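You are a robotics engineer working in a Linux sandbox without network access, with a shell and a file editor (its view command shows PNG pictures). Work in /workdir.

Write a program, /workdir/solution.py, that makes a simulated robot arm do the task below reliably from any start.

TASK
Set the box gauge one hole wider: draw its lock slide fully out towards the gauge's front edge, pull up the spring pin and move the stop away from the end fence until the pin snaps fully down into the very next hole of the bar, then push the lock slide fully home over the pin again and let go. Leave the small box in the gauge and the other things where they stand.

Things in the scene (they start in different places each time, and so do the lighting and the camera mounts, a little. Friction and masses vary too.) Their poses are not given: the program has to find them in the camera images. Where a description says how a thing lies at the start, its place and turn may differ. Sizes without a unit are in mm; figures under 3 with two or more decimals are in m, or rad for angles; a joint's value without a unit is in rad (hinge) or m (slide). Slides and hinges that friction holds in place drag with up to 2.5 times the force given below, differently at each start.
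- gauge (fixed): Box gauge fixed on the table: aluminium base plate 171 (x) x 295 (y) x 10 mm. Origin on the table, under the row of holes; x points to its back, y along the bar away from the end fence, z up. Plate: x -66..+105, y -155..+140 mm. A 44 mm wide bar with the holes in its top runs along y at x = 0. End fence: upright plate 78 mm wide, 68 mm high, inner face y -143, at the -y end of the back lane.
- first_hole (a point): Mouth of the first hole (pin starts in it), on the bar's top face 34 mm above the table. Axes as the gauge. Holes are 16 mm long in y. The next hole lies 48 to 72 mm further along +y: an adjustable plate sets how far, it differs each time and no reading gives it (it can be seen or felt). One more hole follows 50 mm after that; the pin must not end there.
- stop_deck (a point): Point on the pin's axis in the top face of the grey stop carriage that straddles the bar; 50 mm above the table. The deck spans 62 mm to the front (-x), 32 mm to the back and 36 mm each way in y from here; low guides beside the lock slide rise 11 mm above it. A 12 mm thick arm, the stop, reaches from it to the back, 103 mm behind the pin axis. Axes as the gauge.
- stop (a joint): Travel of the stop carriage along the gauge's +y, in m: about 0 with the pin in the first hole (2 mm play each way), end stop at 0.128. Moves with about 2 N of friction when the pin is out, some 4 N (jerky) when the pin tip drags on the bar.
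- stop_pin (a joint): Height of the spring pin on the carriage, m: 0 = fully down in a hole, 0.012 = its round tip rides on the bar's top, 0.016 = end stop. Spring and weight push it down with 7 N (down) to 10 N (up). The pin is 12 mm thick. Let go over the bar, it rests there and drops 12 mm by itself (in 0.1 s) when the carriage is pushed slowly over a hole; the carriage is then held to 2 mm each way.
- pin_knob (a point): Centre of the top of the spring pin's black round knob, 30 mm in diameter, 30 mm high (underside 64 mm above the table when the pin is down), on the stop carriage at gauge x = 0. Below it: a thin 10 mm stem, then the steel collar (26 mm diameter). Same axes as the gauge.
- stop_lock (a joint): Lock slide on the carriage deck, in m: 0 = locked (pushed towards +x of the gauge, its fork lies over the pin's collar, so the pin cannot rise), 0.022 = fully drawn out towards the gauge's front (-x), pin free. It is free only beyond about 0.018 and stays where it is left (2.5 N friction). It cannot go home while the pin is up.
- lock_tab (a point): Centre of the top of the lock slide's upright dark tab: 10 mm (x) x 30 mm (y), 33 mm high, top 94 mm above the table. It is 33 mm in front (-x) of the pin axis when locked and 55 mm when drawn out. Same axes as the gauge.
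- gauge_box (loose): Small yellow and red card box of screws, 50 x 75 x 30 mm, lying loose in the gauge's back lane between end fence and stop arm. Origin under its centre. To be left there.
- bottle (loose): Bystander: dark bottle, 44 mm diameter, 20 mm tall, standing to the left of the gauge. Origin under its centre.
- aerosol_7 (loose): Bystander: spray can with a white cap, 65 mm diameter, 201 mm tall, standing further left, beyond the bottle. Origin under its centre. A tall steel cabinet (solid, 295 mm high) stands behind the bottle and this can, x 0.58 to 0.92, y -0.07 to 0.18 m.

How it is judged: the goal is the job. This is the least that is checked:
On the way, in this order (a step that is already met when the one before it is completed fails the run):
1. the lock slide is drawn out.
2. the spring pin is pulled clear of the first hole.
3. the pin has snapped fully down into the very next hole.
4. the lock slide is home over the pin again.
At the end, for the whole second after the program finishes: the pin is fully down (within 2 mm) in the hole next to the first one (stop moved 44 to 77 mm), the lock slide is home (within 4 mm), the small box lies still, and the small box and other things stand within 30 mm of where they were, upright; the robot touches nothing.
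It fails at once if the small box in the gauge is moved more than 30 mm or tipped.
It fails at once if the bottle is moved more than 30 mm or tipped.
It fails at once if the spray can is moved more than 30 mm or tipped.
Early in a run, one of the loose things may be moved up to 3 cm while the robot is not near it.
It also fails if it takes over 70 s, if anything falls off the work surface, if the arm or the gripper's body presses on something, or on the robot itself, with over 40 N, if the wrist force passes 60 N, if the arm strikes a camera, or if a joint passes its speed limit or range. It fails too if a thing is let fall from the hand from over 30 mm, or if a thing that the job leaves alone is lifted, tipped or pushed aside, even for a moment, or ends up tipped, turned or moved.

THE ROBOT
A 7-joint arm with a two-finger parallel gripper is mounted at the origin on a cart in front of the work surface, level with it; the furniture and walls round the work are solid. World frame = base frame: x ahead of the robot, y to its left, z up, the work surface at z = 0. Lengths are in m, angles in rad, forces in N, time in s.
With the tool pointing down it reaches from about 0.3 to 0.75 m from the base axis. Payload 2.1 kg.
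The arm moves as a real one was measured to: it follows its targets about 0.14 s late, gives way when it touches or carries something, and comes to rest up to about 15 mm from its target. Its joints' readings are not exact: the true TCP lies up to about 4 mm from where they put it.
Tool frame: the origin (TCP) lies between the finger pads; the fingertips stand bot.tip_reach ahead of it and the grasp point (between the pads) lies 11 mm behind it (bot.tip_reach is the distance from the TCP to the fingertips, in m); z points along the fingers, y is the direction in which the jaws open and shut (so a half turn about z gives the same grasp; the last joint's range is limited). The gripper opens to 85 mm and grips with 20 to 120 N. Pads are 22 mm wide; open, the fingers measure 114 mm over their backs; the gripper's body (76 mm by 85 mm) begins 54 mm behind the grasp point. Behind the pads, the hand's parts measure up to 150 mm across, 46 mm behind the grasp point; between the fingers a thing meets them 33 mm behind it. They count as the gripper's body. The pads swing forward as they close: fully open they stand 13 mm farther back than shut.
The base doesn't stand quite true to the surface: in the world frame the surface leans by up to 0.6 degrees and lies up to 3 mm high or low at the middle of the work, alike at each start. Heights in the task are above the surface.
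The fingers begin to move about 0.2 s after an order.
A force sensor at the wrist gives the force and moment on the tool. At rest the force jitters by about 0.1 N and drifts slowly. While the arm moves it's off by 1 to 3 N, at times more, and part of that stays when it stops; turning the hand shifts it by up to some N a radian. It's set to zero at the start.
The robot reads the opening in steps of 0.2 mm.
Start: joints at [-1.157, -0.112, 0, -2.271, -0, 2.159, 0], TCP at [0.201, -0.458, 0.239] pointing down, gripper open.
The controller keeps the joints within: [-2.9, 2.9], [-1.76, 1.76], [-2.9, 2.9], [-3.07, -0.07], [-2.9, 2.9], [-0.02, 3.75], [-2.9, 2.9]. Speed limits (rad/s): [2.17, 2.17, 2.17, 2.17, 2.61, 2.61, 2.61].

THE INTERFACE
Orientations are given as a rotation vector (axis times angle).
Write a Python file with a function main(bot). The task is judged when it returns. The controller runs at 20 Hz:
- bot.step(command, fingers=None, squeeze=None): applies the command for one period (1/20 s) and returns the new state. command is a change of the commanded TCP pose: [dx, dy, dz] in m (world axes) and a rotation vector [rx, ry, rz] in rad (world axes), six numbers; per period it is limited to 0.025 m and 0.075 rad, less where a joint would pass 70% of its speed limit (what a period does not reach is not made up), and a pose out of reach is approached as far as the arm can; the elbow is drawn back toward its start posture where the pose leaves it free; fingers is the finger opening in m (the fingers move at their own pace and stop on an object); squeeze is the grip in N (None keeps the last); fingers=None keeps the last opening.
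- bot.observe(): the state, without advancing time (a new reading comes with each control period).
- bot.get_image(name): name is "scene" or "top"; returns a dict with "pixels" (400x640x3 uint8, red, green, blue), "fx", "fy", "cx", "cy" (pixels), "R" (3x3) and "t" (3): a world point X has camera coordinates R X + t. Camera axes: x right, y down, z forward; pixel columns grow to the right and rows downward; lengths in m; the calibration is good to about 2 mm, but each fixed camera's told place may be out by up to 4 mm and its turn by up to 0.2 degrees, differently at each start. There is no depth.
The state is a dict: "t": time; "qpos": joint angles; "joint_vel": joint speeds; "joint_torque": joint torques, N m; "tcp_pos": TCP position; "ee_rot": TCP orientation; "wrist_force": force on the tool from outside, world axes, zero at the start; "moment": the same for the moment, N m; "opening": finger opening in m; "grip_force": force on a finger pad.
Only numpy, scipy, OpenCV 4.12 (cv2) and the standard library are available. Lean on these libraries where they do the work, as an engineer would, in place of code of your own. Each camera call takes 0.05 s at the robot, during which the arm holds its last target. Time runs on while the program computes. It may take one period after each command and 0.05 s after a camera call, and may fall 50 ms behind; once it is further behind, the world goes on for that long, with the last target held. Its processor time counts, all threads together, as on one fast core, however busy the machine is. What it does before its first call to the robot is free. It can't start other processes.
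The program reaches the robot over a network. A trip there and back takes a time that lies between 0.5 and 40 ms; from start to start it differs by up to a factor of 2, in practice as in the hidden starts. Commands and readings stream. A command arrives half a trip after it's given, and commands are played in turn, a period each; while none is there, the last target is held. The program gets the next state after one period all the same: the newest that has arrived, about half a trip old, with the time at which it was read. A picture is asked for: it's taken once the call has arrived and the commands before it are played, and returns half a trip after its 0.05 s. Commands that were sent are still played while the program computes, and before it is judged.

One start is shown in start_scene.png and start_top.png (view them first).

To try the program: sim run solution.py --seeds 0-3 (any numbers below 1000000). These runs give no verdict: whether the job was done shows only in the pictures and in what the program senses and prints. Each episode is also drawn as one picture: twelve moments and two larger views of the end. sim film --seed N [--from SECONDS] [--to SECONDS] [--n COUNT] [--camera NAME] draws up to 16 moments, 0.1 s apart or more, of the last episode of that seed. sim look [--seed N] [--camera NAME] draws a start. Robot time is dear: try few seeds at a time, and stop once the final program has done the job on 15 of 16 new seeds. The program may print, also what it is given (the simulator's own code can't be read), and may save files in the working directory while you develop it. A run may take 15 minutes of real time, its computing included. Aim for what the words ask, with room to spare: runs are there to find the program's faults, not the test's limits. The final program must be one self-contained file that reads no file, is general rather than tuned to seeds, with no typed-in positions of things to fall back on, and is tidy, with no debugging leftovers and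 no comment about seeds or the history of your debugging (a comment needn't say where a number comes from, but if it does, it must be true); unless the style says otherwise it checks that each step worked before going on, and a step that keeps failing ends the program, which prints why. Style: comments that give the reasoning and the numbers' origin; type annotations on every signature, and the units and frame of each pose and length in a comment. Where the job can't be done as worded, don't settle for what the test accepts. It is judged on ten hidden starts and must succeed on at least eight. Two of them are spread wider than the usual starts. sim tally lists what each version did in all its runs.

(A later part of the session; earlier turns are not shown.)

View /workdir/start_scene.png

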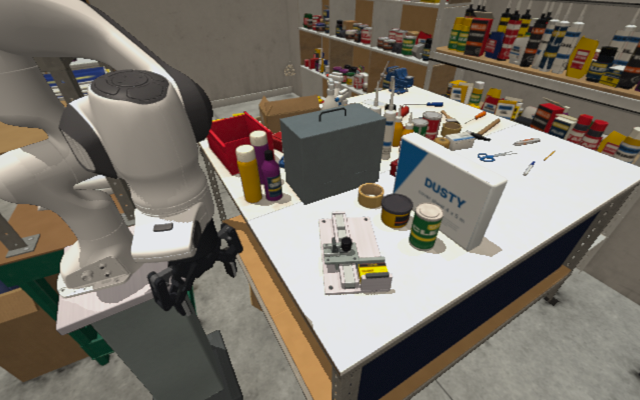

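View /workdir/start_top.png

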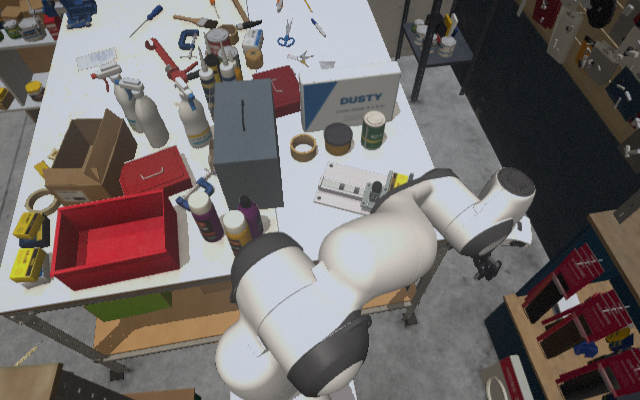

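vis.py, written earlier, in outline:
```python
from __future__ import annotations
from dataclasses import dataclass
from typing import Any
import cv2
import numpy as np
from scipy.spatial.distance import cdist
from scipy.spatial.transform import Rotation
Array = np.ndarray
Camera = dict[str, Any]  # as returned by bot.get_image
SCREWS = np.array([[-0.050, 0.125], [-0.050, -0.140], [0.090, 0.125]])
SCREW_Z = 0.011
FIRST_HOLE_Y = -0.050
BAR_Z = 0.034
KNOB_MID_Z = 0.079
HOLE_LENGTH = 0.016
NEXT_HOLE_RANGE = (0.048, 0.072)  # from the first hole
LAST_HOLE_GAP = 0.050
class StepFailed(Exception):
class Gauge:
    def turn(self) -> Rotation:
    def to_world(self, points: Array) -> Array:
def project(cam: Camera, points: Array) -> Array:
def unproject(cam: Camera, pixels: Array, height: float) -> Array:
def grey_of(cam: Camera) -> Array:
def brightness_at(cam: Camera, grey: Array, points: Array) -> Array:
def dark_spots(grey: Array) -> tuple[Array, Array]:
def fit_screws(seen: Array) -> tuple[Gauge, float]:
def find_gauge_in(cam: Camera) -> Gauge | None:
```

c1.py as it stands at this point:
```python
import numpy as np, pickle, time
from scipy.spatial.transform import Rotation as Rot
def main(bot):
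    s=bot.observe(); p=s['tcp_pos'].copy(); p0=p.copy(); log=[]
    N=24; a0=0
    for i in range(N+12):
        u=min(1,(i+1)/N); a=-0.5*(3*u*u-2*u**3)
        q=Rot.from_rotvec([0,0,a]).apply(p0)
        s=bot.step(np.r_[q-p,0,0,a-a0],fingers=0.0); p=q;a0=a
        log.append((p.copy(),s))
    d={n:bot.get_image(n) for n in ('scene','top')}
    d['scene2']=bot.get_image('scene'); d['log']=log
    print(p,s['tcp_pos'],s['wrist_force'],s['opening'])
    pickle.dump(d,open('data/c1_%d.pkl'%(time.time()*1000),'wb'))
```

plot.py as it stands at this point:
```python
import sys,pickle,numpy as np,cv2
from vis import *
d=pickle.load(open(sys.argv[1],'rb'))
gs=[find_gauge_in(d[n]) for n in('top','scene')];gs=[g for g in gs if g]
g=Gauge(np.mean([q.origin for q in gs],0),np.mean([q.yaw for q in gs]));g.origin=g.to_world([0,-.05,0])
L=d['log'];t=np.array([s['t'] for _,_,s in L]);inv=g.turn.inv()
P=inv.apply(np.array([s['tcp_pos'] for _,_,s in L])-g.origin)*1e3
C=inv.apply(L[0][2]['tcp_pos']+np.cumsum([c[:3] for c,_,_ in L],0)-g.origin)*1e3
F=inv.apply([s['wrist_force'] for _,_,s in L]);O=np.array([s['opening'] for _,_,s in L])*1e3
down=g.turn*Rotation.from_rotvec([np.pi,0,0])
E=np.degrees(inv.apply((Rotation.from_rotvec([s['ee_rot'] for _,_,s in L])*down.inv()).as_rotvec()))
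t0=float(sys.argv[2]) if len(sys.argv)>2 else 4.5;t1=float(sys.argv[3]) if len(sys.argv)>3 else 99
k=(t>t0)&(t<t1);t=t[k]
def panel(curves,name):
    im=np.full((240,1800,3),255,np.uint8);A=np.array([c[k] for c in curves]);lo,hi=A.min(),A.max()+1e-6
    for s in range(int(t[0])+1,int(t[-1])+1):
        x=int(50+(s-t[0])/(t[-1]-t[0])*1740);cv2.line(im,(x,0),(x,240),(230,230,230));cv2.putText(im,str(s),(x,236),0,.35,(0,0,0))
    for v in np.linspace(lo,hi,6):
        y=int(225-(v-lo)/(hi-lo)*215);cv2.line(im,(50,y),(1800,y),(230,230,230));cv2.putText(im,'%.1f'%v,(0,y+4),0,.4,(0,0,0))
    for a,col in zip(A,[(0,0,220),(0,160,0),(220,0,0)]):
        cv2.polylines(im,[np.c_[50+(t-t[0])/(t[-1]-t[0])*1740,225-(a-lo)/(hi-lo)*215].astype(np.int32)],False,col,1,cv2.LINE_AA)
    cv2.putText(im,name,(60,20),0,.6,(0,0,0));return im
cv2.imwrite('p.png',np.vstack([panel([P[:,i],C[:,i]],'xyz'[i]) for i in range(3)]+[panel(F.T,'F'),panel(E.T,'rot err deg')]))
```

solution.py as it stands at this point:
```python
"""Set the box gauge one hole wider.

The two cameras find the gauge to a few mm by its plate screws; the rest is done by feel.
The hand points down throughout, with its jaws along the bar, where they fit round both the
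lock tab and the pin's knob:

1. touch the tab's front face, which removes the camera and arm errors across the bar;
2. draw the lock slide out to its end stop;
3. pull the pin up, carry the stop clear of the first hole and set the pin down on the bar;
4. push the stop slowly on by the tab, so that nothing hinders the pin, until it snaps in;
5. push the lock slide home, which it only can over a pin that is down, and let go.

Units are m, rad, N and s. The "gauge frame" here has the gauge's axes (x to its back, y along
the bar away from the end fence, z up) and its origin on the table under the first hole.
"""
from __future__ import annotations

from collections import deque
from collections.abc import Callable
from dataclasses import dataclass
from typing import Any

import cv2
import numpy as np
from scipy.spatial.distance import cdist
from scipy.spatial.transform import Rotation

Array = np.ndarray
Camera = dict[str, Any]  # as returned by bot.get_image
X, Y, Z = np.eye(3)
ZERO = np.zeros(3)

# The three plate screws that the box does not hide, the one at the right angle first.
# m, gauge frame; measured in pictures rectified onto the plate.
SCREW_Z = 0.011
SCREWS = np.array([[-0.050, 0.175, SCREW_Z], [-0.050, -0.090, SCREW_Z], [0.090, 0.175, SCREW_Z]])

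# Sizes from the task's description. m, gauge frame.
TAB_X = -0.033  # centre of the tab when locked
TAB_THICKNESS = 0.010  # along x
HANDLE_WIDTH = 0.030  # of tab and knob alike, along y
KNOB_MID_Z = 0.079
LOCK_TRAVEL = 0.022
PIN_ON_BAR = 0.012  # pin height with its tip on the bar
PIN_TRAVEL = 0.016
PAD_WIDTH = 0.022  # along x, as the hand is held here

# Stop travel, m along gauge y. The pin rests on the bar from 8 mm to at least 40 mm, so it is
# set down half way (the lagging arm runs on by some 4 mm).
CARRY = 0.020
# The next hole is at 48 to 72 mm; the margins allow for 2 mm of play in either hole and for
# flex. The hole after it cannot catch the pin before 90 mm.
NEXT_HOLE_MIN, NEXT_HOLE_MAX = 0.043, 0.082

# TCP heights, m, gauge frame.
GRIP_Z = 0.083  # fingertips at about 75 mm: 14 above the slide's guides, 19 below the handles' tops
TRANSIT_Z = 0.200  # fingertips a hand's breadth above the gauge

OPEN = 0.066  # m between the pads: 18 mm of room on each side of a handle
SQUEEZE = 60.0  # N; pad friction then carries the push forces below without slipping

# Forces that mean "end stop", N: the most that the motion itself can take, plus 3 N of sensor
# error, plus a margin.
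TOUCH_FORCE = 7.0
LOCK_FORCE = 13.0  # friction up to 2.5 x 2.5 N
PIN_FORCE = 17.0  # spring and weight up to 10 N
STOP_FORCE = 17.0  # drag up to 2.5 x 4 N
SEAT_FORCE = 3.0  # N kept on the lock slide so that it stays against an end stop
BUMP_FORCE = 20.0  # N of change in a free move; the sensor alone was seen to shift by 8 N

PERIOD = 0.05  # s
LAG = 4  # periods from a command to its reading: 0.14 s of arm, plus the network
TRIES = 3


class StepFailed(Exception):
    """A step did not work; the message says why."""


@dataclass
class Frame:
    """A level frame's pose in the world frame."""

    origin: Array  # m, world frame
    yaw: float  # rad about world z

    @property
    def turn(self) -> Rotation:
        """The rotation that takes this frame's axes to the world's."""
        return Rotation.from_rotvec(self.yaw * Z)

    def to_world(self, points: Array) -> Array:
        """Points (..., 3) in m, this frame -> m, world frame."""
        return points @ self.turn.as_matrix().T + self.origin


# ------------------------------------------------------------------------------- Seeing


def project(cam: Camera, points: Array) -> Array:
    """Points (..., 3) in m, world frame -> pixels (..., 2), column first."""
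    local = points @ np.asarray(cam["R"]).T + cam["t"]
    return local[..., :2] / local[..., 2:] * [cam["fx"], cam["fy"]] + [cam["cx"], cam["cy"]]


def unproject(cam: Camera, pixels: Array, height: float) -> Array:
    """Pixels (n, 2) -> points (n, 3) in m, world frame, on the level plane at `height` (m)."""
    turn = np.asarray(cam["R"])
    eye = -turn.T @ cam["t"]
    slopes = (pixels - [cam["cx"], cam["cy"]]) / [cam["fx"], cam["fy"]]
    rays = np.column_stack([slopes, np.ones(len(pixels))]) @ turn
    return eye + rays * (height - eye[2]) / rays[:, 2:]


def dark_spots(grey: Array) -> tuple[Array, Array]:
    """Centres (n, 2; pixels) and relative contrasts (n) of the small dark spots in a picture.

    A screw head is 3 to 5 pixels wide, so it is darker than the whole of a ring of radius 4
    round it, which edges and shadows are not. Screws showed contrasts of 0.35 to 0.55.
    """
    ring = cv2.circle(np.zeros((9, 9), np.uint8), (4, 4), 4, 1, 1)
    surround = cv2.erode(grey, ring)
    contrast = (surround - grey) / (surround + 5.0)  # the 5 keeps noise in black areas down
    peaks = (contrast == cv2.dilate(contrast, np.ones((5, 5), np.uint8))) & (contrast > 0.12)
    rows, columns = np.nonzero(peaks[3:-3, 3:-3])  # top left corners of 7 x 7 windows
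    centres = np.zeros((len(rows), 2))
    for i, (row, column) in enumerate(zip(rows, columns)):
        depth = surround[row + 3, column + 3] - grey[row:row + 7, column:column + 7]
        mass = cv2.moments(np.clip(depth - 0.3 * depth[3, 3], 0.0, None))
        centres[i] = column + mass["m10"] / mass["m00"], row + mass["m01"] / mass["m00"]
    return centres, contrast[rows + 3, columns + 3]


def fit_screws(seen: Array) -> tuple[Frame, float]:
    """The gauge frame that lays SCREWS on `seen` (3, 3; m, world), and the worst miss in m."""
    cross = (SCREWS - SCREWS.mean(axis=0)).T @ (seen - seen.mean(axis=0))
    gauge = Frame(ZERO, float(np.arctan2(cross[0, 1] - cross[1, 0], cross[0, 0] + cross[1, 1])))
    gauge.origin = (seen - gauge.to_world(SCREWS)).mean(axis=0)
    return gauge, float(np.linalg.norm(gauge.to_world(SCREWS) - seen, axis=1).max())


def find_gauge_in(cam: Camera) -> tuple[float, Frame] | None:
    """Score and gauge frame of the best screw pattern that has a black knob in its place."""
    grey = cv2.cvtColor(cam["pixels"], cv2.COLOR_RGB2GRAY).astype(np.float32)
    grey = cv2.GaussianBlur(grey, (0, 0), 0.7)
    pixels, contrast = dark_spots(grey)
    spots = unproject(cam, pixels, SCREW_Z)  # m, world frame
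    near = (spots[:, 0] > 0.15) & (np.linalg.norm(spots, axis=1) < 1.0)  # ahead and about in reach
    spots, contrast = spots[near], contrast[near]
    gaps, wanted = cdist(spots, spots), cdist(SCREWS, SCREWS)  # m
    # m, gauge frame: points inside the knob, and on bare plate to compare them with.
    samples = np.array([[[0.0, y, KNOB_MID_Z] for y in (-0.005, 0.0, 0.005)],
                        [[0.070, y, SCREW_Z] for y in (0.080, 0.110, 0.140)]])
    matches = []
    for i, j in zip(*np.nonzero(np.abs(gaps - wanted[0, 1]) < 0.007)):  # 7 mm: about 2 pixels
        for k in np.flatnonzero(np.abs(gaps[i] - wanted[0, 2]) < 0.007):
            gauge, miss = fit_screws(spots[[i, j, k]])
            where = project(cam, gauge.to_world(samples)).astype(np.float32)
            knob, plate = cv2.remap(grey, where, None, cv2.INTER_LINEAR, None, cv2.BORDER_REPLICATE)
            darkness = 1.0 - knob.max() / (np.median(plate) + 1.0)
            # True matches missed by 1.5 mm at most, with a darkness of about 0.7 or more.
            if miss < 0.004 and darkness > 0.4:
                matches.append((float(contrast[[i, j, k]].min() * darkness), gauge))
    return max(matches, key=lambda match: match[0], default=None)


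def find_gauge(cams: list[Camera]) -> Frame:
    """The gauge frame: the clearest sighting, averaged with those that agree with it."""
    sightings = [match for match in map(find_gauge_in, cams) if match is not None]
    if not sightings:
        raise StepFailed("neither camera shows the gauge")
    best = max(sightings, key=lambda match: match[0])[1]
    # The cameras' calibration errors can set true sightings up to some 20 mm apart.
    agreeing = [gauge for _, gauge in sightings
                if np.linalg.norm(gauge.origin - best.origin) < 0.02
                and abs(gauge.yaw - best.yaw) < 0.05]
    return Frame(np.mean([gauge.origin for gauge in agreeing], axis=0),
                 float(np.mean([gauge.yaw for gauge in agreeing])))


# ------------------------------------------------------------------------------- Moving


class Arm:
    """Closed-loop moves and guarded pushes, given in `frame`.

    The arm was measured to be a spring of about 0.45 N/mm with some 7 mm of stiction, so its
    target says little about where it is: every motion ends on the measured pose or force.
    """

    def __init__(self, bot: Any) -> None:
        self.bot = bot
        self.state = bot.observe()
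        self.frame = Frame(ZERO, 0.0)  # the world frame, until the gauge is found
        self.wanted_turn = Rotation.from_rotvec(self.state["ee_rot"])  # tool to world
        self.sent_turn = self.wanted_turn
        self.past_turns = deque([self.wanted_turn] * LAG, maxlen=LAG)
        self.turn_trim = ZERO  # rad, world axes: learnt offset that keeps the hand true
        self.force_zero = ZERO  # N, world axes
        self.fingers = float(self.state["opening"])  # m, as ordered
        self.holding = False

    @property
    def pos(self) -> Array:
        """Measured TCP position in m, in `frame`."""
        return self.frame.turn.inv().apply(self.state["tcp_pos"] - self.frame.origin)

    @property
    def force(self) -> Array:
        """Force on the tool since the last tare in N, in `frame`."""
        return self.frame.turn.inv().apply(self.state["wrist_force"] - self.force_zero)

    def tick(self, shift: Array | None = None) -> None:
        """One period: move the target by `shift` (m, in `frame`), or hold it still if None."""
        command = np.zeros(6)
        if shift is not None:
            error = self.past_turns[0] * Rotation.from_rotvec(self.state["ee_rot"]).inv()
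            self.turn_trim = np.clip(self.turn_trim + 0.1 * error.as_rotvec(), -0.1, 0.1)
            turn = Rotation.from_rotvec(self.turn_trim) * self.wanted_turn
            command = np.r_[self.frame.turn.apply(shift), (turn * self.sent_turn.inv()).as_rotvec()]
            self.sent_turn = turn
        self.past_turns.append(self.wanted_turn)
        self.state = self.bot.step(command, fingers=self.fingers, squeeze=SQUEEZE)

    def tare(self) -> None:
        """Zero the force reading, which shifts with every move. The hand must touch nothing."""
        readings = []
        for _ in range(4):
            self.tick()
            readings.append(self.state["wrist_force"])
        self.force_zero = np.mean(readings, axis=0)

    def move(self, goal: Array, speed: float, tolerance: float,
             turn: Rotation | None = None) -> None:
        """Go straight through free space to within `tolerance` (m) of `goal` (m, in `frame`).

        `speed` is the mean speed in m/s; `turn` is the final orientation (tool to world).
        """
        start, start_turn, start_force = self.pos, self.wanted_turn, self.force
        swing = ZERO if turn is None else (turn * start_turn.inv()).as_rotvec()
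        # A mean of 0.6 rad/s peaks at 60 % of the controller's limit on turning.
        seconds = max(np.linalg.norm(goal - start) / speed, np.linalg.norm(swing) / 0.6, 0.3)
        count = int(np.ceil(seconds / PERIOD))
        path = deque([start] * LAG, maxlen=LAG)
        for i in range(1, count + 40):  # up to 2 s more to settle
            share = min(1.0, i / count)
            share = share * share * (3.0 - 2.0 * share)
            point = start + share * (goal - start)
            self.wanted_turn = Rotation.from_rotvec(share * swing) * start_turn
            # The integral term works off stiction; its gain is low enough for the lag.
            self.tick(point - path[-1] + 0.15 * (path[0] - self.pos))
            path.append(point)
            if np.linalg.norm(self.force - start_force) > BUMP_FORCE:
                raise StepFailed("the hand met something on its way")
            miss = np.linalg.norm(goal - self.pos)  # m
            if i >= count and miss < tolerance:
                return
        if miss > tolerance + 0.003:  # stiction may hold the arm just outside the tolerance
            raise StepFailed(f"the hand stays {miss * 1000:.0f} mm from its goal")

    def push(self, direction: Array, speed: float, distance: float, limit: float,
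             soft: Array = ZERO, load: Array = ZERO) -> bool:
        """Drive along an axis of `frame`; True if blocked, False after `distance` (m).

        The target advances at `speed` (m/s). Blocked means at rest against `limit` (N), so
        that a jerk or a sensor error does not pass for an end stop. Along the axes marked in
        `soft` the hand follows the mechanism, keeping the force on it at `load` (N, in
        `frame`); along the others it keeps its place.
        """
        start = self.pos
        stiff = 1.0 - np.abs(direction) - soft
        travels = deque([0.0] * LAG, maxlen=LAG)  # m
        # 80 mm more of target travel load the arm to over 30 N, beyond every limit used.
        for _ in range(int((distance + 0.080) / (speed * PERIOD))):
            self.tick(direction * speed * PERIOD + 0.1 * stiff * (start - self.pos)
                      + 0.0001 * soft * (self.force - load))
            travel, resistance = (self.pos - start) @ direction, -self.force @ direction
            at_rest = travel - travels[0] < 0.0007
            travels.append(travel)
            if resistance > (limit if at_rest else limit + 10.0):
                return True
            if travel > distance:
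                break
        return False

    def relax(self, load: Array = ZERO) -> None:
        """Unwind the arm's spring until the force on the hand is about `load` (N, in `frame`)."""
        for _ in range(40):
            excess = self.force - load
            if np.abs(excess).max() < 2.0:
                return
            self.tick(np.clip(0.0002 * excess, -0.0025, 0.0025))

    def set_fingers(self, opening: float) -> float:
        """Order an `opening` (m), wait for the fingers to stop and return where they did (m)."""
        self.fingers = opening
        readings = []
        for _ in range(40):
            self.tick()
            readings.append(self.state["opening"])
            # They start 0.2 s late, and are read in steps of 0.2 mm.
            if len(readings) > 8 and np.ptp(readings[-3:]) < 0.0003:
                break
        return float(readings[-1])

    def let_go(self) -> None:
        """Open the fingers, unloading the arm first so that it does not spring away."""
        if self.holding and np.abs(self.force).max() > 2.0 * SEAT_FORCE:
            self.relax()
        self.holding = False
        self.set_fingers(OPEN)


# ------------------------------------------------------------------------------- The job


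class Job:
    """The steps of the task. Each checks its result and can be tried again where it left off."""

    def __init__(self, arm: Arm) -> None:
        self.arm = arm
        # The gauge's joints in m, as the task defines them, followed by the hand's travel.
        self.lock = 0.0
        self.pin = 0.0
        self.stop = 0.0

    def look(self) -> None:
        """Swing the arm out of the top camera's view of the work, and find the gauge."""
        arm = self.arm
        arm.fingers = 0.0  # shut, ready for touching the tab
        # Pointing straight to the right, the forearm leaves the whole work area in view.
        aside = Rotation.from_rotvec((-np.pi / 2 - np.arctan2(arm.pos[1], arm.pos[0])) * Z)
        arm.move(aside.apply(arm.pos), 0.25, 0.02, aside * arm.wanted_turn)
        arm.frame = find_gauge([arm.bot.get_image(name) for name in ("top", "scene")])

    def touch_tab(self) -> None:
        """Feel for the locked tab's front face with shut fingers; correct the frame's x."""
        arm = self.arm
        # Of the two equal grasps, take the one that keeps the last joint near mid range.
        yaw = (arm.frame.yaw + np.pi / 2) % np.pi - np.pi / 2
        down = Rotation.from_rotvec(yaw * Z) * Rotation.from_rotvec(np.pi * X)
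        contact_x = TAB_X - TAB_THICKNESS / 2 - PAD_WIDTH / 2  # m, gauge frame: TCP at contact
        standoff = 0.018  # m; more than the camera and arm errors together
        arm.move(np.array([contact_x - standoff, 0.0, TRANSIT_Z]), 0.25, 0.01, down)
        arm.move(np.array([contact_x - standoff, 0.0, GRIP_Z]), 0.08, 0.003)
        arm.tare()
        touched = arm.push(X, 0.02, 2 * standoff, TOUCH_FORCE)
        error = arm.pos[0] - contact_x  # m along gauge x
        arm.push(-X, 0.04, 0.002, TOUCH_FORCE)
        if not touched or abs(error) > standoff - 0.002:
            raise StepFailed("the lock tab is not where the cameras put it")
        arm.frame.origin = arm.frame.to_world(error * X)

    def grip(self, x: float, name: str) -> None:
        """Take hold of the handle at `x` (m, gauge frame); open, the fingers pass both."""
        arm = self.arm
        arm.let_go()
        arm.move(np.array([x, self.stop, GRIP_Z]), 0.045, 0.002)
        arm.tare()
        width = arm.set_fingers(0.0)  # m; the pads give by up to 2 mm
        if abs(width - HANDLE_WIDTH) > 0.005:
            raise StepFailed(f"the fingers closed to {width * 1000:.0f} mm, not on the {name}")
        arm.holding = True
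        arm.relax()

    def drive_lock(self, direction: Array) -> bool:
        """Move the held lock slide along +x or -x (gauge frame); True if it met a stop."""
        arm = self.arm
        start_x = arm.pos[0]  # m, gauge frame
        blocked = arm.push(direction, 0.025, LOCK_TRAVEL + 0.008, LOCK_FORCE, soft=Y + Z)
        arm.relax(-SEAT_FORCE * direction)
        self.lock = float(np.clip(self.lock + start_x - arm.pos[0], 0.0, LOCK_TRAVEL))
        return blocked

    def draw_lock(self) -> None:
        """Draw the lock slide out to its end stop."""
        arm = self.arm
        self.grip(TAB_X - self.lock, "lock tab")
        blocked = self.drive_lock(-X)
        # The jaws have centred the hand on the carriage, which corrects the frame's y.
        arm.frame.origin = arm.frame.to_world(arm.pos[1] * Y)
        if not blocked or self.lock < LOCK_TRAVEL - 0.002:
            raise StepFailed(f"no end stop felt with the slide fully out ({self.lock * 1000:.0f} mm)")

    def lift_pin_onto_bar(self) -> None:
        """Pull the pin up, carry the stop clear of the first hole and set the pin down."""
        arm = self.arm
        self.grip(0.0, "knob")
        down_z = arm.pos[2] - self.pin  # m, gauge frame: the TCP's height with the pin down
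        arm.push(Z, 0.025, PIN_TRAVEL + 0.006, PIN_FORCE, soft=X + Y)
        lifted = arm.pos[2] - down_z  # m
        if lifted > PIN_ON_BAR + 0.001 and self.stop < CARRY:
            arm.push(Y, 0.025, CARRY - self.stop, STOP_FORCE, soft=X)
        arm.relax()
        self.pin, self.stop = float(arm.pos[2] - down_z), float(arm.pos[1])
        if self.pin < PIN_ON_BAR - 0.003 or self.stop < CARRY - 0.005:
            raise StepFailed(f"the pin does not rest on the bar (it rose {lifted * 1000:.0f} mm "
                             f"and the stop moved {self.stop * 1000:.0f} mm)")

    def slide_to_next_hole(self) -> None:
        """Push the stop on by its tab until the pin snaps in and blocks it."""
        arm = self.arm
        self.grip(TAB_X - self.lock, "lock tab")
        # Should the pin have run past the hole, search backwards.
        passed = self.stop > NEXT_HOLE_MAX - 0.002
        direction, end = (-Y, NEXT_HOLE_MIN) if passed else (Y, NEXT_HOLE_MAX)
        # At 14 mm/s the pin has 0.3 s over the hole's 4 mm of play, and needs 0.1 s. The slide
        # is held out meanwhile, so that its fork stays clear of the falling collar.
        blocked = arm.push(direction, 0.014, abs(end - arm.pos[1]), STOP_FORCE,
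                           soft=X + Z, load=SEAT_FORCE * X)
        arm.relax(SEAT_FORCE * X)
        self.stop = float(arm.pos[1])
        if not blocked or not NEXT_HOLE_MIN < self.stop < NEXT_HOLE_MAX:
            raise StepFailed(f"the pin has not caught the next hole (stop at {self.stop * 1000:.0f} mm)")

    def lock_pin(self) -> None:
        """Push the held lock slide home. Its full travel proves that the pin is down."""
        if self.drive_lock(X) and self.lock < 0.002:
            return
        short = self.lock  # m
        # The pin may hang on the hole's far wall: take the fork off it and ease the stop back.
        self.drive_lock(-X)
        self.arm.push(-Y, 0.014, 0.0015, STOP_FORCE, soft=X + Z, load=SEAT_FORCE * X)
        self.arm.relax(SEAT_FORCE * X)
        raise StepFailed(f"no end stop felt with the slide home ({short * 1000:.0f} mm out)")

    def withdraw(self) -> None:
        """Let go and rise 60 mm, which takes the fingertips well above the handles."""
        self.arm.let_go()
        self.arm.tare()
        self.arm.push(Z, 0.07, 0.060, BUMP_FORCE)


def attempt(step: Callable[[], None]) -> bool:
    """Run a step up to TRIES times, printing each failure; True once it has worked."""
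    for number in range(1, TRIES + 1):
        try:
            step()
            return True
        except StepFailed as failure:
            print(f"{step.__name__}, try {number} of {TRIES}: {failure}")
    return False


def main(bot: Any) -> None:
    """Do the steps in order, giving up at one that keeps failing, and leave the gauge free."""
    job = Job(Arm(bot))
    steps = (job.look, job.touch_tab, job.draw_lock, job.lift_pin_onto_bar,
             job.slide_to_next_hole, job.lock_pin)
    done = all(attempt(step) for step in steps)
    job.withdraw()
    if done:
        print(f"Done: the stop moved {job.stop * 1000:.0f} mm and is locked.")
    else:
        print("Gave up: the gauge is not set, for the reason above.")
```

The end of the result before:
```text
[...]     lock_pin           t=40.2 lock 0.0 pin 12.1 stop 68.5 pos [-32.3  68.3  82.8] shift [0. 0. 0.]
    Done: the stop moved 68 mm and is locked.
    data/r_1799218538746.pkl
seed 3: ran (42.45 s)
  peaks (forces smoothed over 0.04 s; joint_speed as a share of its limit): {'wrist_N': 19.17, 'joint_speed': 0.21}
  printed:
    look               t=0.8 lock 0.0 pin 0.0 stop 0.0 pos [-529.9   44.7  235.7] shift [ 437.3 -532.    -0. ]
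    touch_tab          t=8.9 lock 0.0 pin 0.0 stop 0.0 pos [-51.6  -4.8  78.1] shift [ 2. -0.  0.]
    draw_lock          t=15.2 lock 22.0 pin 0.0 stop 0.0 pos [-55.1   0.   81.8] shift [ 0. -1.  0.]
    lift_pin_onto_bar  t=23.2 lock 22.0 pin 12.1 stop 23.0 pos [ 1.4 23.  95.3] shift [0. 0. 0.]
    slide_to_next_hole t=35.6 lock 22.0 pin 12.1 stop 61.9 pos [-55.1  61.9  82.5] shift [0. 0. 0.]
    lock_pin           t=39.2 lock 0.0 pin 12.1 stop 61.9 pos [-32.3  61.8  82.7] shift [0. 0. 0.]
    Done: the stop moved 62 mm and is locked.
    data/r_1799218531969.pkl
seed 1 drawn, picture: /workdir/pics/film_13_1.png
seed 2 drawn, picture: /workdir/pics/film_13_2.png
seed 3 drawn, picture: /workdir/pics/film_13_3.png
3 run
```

```bash
cd /workdir; sed -i 's/^from vis import \*/from vis import */' plot.py; python3 plot.py data/r_1799218530170.pkl 4.5
cat > ends.py <<'E'
# independent check of the end pictures: rectified at knob height, with the expected places drawn
import sys,pickle,cv2,numpy as np,vis,solution as S
T=[]
for f in sys.argv[1:]:
    d=pickle.load(open(f,'rb'));h=vis.next_hole_in(d['top'],vis.find_gauge_in(d['top']))
    g=S.find_gauge_in(d['scene'])[1];c=d['end']['scene'];u=S.project(c,g.to_world(np.array([0,.03,.04]))).astype(int)
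    row=[]
    for cam,y in((d['scene'],0),(c,h)):
        im=cv2.resize(cam['pixels'][u[1]-45:u[1]+45,u[0]-50:u[0]+50,::-1],None,fx=4.5,fy=4.5,interpolation=cv2.INTER_CUBIC)
        for p in([0,y,.094],[-.033,y,.094]):
            q=(S.project(cam,g.to_world(np.array(p)))-u+[50.5,45.5])*4.5;cv2.circle(im,tuple(q.astype(int)),2,(0,0,255),-1)
        row.append(im)
    print(f,'seen pitch',h);T.append(np.vstack(row))
cv2.imwrite('z.png',np.hstack(T))
E
python3 ends.py data/r_1799218250291.pkl data/r_1799218530170.pkl data/r_1799218538746.pkl data/r_1799218531969.pkl
```

View /workdir/p.png

View /workdir/z.png

```text
data/r_1799218250291.pkl seen pitch 0.07000000000000002
data/r_1799218530170.pkl seen pitch 0.05800000000000001
data/r_1799218538746.pkl seen pitch 0.06700000000000002
data/r_1799218531969.pkl seen pitch 0.05850000000000001
```

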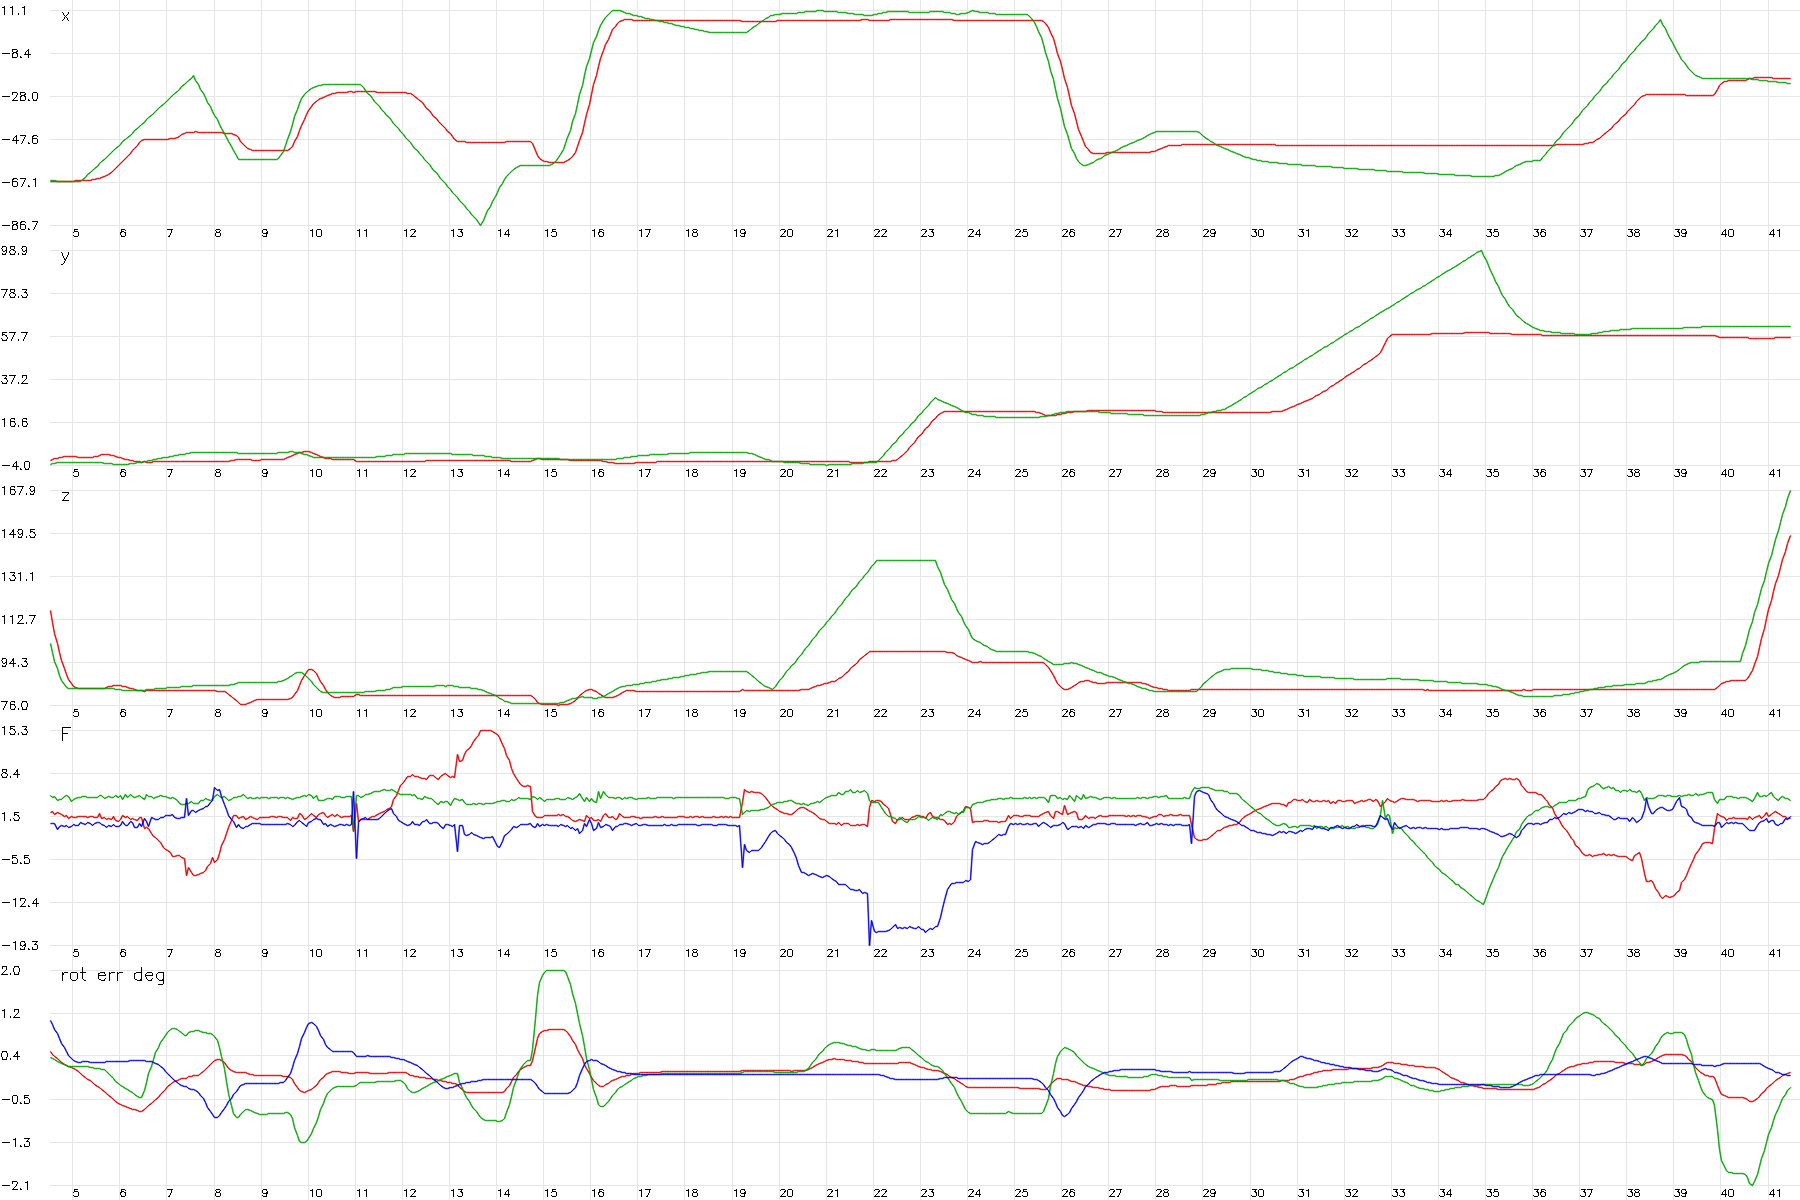

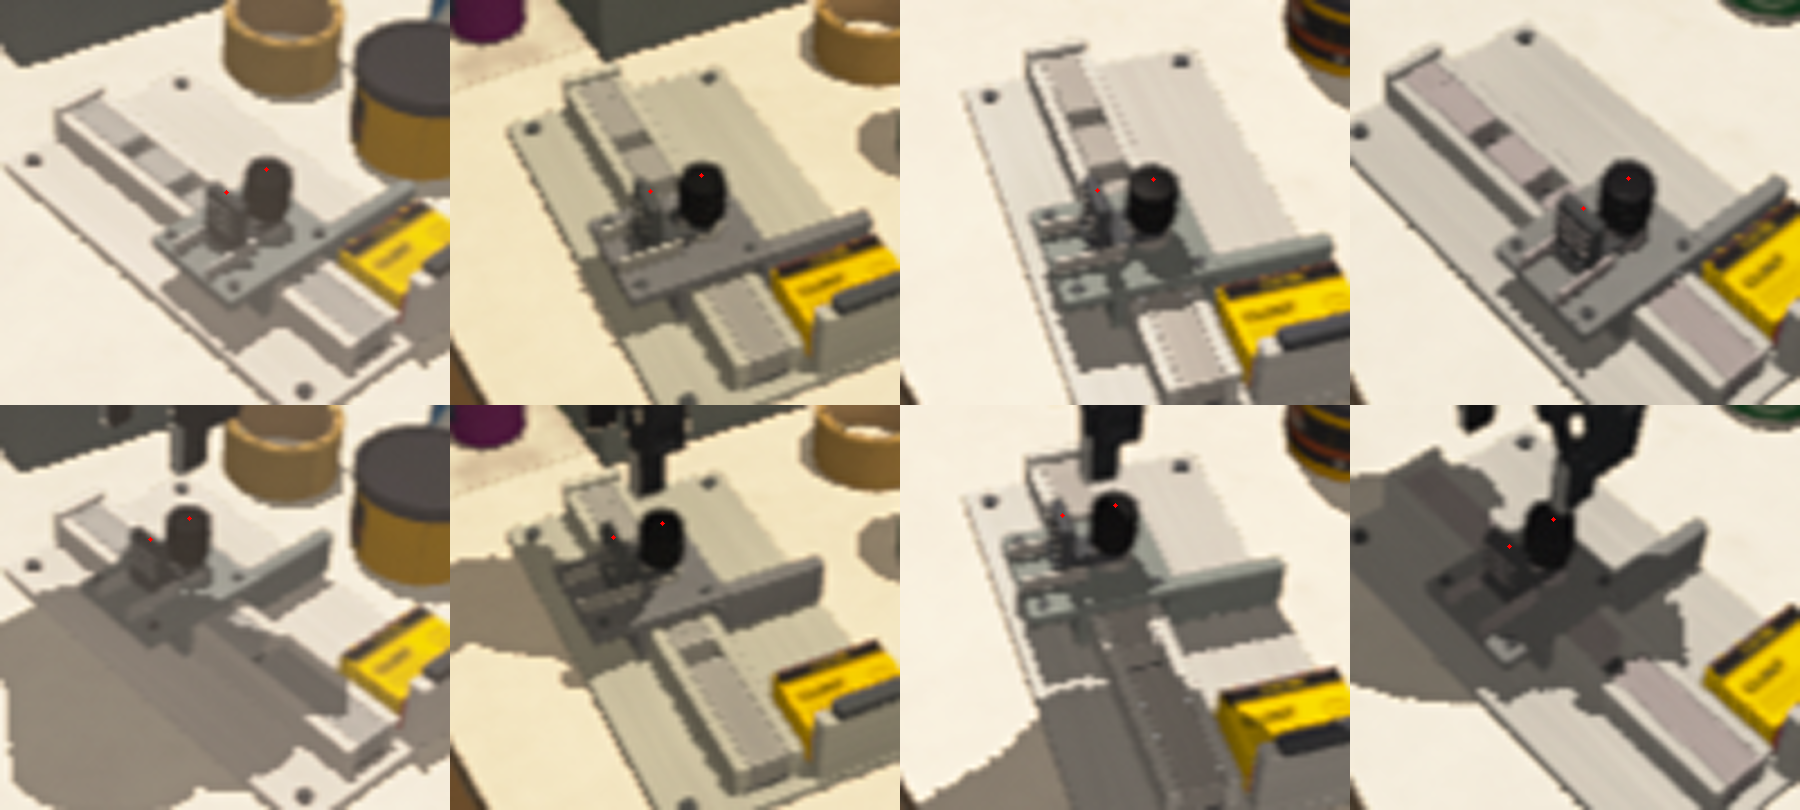

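```bash
cd /workdir; for s in $(seq 200 231); do sim look --seed $s --camera scene; done | awk '{print $2}' > looks.txt; python3 -c "
import cv2,numpy as np
I=[cv2.resize(cv2.imread(f.strip())[175:345,270:460],None,fx=1.3,fy=1.3,interpolation=cv2.INTER_CUBIC) for f in open('looks.txt')]
cv2.imwrite('z.png',np.vstack([np.hstack(I[i:i+8]) for i in range(0,32,8)]))"
```

View /workdir/z.png

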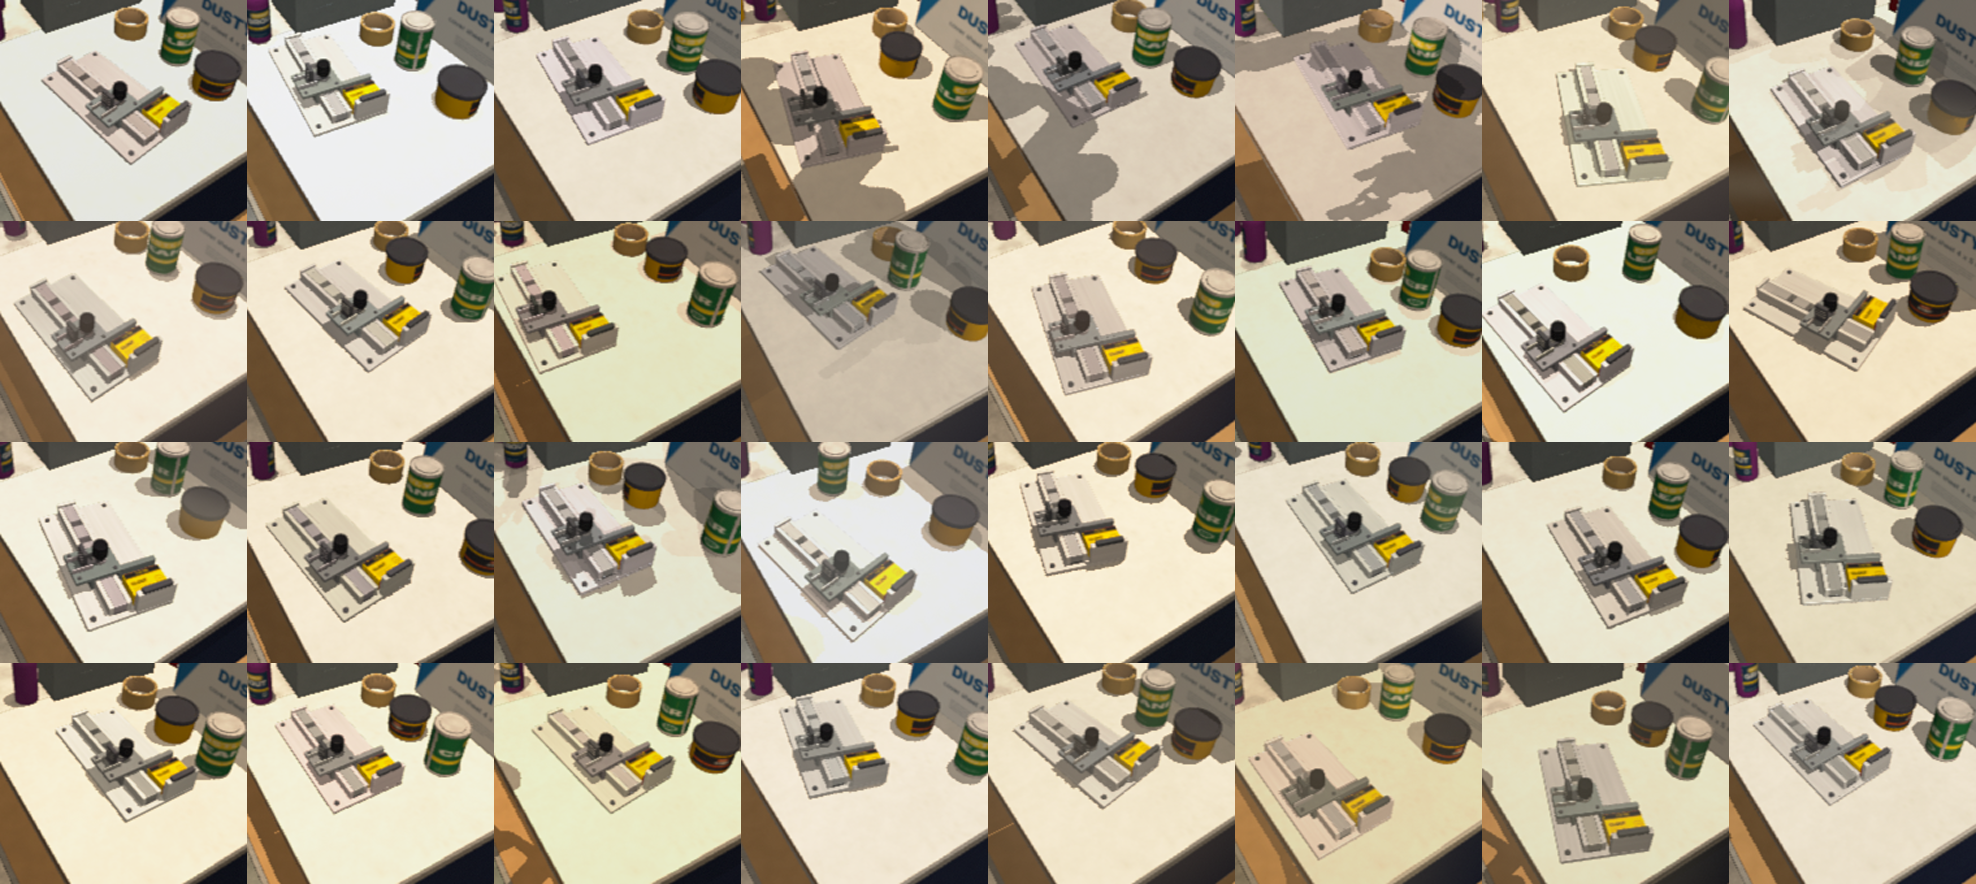

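```bash
cd /workdir; sed -i 's/a=-0.5\*/a=-0.414*/' c1.py; sim run c1.py --seeds 203-205 | tail -1;  for s in 211 215 218; do sim run c1.py --seeds $s | tail -1; done
python3 - <<'E'
s=open('solution.py').read()
a=s.index('def fit_screws');b=s.index('# ------------------------------------------------------------------------------- Moving')
new='''def fit_frame(model: Array, seen: Array) -> Frame:
    """The gauge frame that best lays `model` (n, 3; m, gauge frame) on `seen` (n, 3; m, world)."""
    cross = (model - model.mean(axis=0)).T @ (seen - seen.mean(axis=0))
    gauge = Frame(ZERO, float(np.arctan2(cross[0, 1] - cross[1, 0], cross[0, 0] + cross[1, 1])))
    gauge.origin = (seen - gauge.to_world(model)).mean(axis=0)
    return gauge


def likeness(cam: Camera, gauge: Frame) -> float:
    """0 to 1: how well a picture shows the black knob and the yellow box where `gauge` has them."""
    where = project(cam, gauge.to_world(SAMPLES)).astype(np.float32)
    knob, plate, box = cv2.remap(cam["pixels"], where, None, cv2.INTER_LINEAR).astype(float)
    darkness = 1.0 - np.median(knob) / (np.median(plate) + 1.0)
    # The box is printed and partly hidden, so its yellowest sample counts.
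    yellowness = np.max((box[:, :2].min(axis=1) - box[:, 2]) / (box.max(axis=1) + 10.0))
    return float(max(darkness, 0.0) * max(yellowness, 0.0))


def find_gauge_in(cam: Camera, cams: list[Camera]) -> tuple[float, Frame] | None:
    """Score and gauge frame of the screw pattern in `cam` that all of `cams` bear out best.

    A shadow's edge can hide a screw, so any two will do; the third counts if it shows.
    """
    pixels, contrast = dark_spots(cam["pixels"])
    spots = unproject(cam, pixels, SCREW_Z)  # m, world frame
    near = (spots[:, 0] > 0.15) & (np.linalg.norm(spots, axis=1) < 0.9)  # ahead and about in reach
    spots, contrast = spots[near], contrast[near]
    gaps = cdist(spots, spots)  # m
    slack = 0.005  # m; nearly 2 pixels, where true screws fit to about 1 mm
    matches = []
    for first, second in combinations(SCREWS, 2):
        for pair in np.argwhere(np.abs(gaps - np.linalg.norm(first - second)) < slack):
            guess = fit_frame(np.array([first, second]), spots[pair])
            borne_out = np.mean([likeness(view, guess) for view in cams])
            if borne_out < MIN_LIKENESS:
                continue
            misses = cdist(guess.to_world(SCREWS), spots)  # m
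            shown = misses.min(axis=1) < slack
            chosen = misses.argmin(axis=1)[shown]
            matches.append((float(borne_out * contrast[chosen].sum()),
                            fit_frame(SCREWS[shown], spots[chosen])))
    return max(matches, key=lambda match: match[0], default=None)


def find_gauge(cams: list[Camera]) -> Frame:
    """The gauge frame: the clearest sighting, averaged with those that agree with it."""
    sightings = [match for cam in cams if (match := find_gauge_in(cam, cams)) is not None]
    if not sightings:
        raise StepFailed("neither camera shows the gauge")
    best = max(sightings, key=lambda match: match[0])[1]
    # The cameras' calibration errors can set true sightings up to some 20 mm apart.
    agreeing = [gauge for _, gauge in sightings
                if np.linalg.norm(gauge.origin - best.origin) < 0.02
                and abs(gauge.yaw - best.yaw) < 0.05]
    return Frame(np.mean([gauge.origin for gauge in agreeing], axis=0),
                 float(np.mean([gauge.yaw for gauge in agreeing])))


'''
s=s[:a]+new+s[b:]
s=s.replace("from typing import Any","from itertools import combinations\nfrom typing import Any")
s=s.replace("def dark_spots(grey: Array)","def dark_spots(picture: Array)")
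s=s.replace('''    ring = cv2.circle''','''    grey = cv2.cvtColor(picture, cv2.COLOR_RGB2GRAY).astype(np.float32)
    grey = cv2.GaussianBlur(grey, (0, 0), 0.7)
    ring = cv2.circle''')
s=s.replace('''# The three plate screws that the box does not hide, the one at the right angle first.
# m, gauge frame; measured in pictures rectified onto the plate.
''','''# The three plate screws that the box does not hide. m, gauge frame; measured in pictures
# rectified onto the plate.
''')
s=s.replace('''
# Sizes from the task''','''# Where colours are sampled to confirm a sighting. m, gauge frame; by rows: inside the knob,
# on bare plate in the back lane, on the box's top.
SAMPLES = np.array([[[x, y, 0.079] for x in (-0.005, 0.005) for y in (-0.005, 0.0, 0.005)],
                    [[x, y, SCREW_Z] for x in (0.055, 0.080) for y in (0.070, 0.100, 0.130)],
                    [[x, y, 0.040] for x in (0.050, 0.075) for y in (-0.080, -0.068, -0.056)]])
MIN_LIKENESS = 0.2

# Sizes from the task''')
s=s.replace("KNOB_MID_Z = 0.079\n","")
open('solution.py','w').write(s)
E
cat > tv2.py <<'E'
import solution as S,glob,pickle,numpy as np,time,cv2,copy
rng=np.random.default_rng(0)
def hide(c,g,ks):
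    c=dict(c);m=np.zeros((400,640),np.uint8)
    for k in ks: cv2.circle(m,tuple(S.project(c,g.to_world(S.SCREWS[k])).round().astype(int)),3,255,-1)
    c['pixels']=cv2.inpaint(c['pixels'],m,1,cv2.INPAINT_TELEA);return c
def bad(c):
    c=dict(c);c['pixels']=np.clip(cv2.GaussianBlur(c['pixels'].astype(np.float32),(0,0),.8)*.5+15+rng.normal(0,4,(400,640,3)),0,255).astype(np.uint8);return c
for f in sorted(glob.glob('data/c1_*')+glob.glob('data/r_*')):
    d=pickle.load(open(f,'rb'));cams=[d['top'],d['scene']];t=time.process_time();g=S.find_gauge(cams);t=time.process_time()-t
    ms=[S.find_gauge_in(c,cams) for c in cams]
    o='sc %.2f %.2f like %.2f %.2f dis %.1f %.2f t %.2f |'%(ms[0][0],ms[1][0],*[S.likeness(c,g) for c in cams],np.linalg.norm(ms[0][1].origin-ms[1][1].origin)*1e3,np.degrees(ms[0][1].yaw-ms[1][1].yaw),t)
    for cs in [[hide(c,m[1],[k]) for c,m in zip(cams,ms)] for k in range(3)]+[[bad(c) for c in cams]]:
        try: h=S.find_gauge(cs);o+=' %.1f/%.1f'%(np.linalg.norm(h.origin-g.origin)*1e3,np.degrees(h.yaw-g.yaw))
        except S.StepFailed: o+=' none'
    cs=[hide(c,m[1],[0,1,2]) for c,m in zip(cams,ms)]
    o+=' | false: '+str([(round(m[0],2),round(float(np.linalg.norm(m[1].origin-g.origin)*1e3)),round(np.degrees(m[1].yaw-g.yaw))) for c in cs if (m:=S.find_gauge_in(c,cs))])
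    print(o)
E
python3 tv2.py
```

```text
3 run
1 run
1 run
1 run
sc 0.86 0.84 like 0.57 0.72 dis 6.7 -0.12 t 0.12 | 0.0/-0.0 0.2/-0.1 0.1/0.0 0.2/0.0 | false: [(0.13, 297, -132)]
sc 0.95 0.96 like 0.56 0.71 dis 3.6 0.13 t 0.03 | 0.1/0.0 0.1/0.0 0.1/-0.0 0.1/-0.0 | false: [(0.09, 612, 149)]
sc 0.86 0.72 like 0.56 0.56 dis 5.0 0.19 t 0.02 | 0.2/0.0 0.5/0.1 0.3/-0.1 0.0/-0.0 | false: []
sc 0.93 0.93 like 0.58 0.72 dis 7.3 -0.15 t 0.03 | 0.2/0.0 0.3/-0.0 0.2/-0.0 0.1/-0.0 | false: []
sc 1.03 1.11 like 0.66 0.89 dis 5.5 -0.43 t 0.04 | 0.3/-0.0 0.7/0.2 0.0/-0.0 0.1/-0.0 | false: [(0.23, 21, -21), (0.09, 369, -108)]
sc 0.97 0.86 like 0.66 0.67 dis 5.3 -0.21 t 0.04 | 0.0/0.0 0.6/-0.2 0.2/0.0 0.1/-0.0 | false: []
sc 0.70 0.75 like 0.44 0.59 dis 4.3 0.06 t 0.02 | 0.3/0.0 0.5/-0.1 0.2/0.0 0.1/0.0 | false: []
sc 1.08 0.93 like 0.69 0.68 dis 5.0 0.21 t 0.03 | 0.2/-0.0 0.5/-0.2 0.1/0.1 0.1/-0.0 | false: [(0.12, 25, 2)]
sc 0.91 0.84 like 0.57 0.63 dis 4.4 0.04 t 0.02 | 0.4/0.0 1.2/-0.3 0.1/0.0 0.2/0.0 | false: []
sc 1.05 0.92 like 0.61 0.69 dis 2.5 0.09 t 0.03 | 0.1/0.0 0.5/-0.2 0.1/-0.0 0.0/-0.0 | false: [(0.11, 159, 75)]
sc 0.62 0.79 like 0.55 0.69 dis 8.5 0.18 t 0.02 | 0.1/0.0 0.1/0.0 0.0/-0.0 0.4/-0.0 | false: [(0.13, 399, -148)]
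sc 0.65 0.56 like 0.55 0.43 dis 2.2 -0.07 t 0.02 | 0.2/0.0 0.6/-0.1 0.4/0.0 0.0/-0.0 | false: []
sc 0.95 0.90 like 0.50 0.72 dis 7.3 0.22 t 0.02 | 0.2/0.0 0.7/-0.2 0.1/0.0 0.2/-0.0 | false: []
sc 1.10 1.12 like 0.67 0.79 dis 7.5 -0.04 t 0.03 | 0.3/0.0 0.7/-0.2 0.1/0.0 0.0/0.0 | false: [(0.19, 223, 133)]
sc 0.86 0.73 like 0.57 0.55 dis 5.0 0.18 t 0.02 | 0.2/0.0 0.5/0.1 0.3/-0.1 0.1/-0.0 | false: []
sc 0.86 0.84 like 0.57 0.72 dis 6.7 -0.12 t 0.03 | 0.0/-0.0 0.2/-0.0 0.1/0.0 0.1/-0.0 | false: [(0.13, 297, -132)]
sc 0.96 0.95 like 0.56 0.71 dis 3.6 0.11 t 0.04 | 0.1/0.0 0.1/0.0 0.1/-0.0 0.0/-0.0 | false: [(0.1, 611, 149)]
sc 0.92 0.92 like 0.58 0.72 dis 7.3 -0.14 t 0.03 | 0.1/0.0 0.3/0.0 0.2/-0.0 0.0/0.0 | false: [(0.08, 591, 154)]
```

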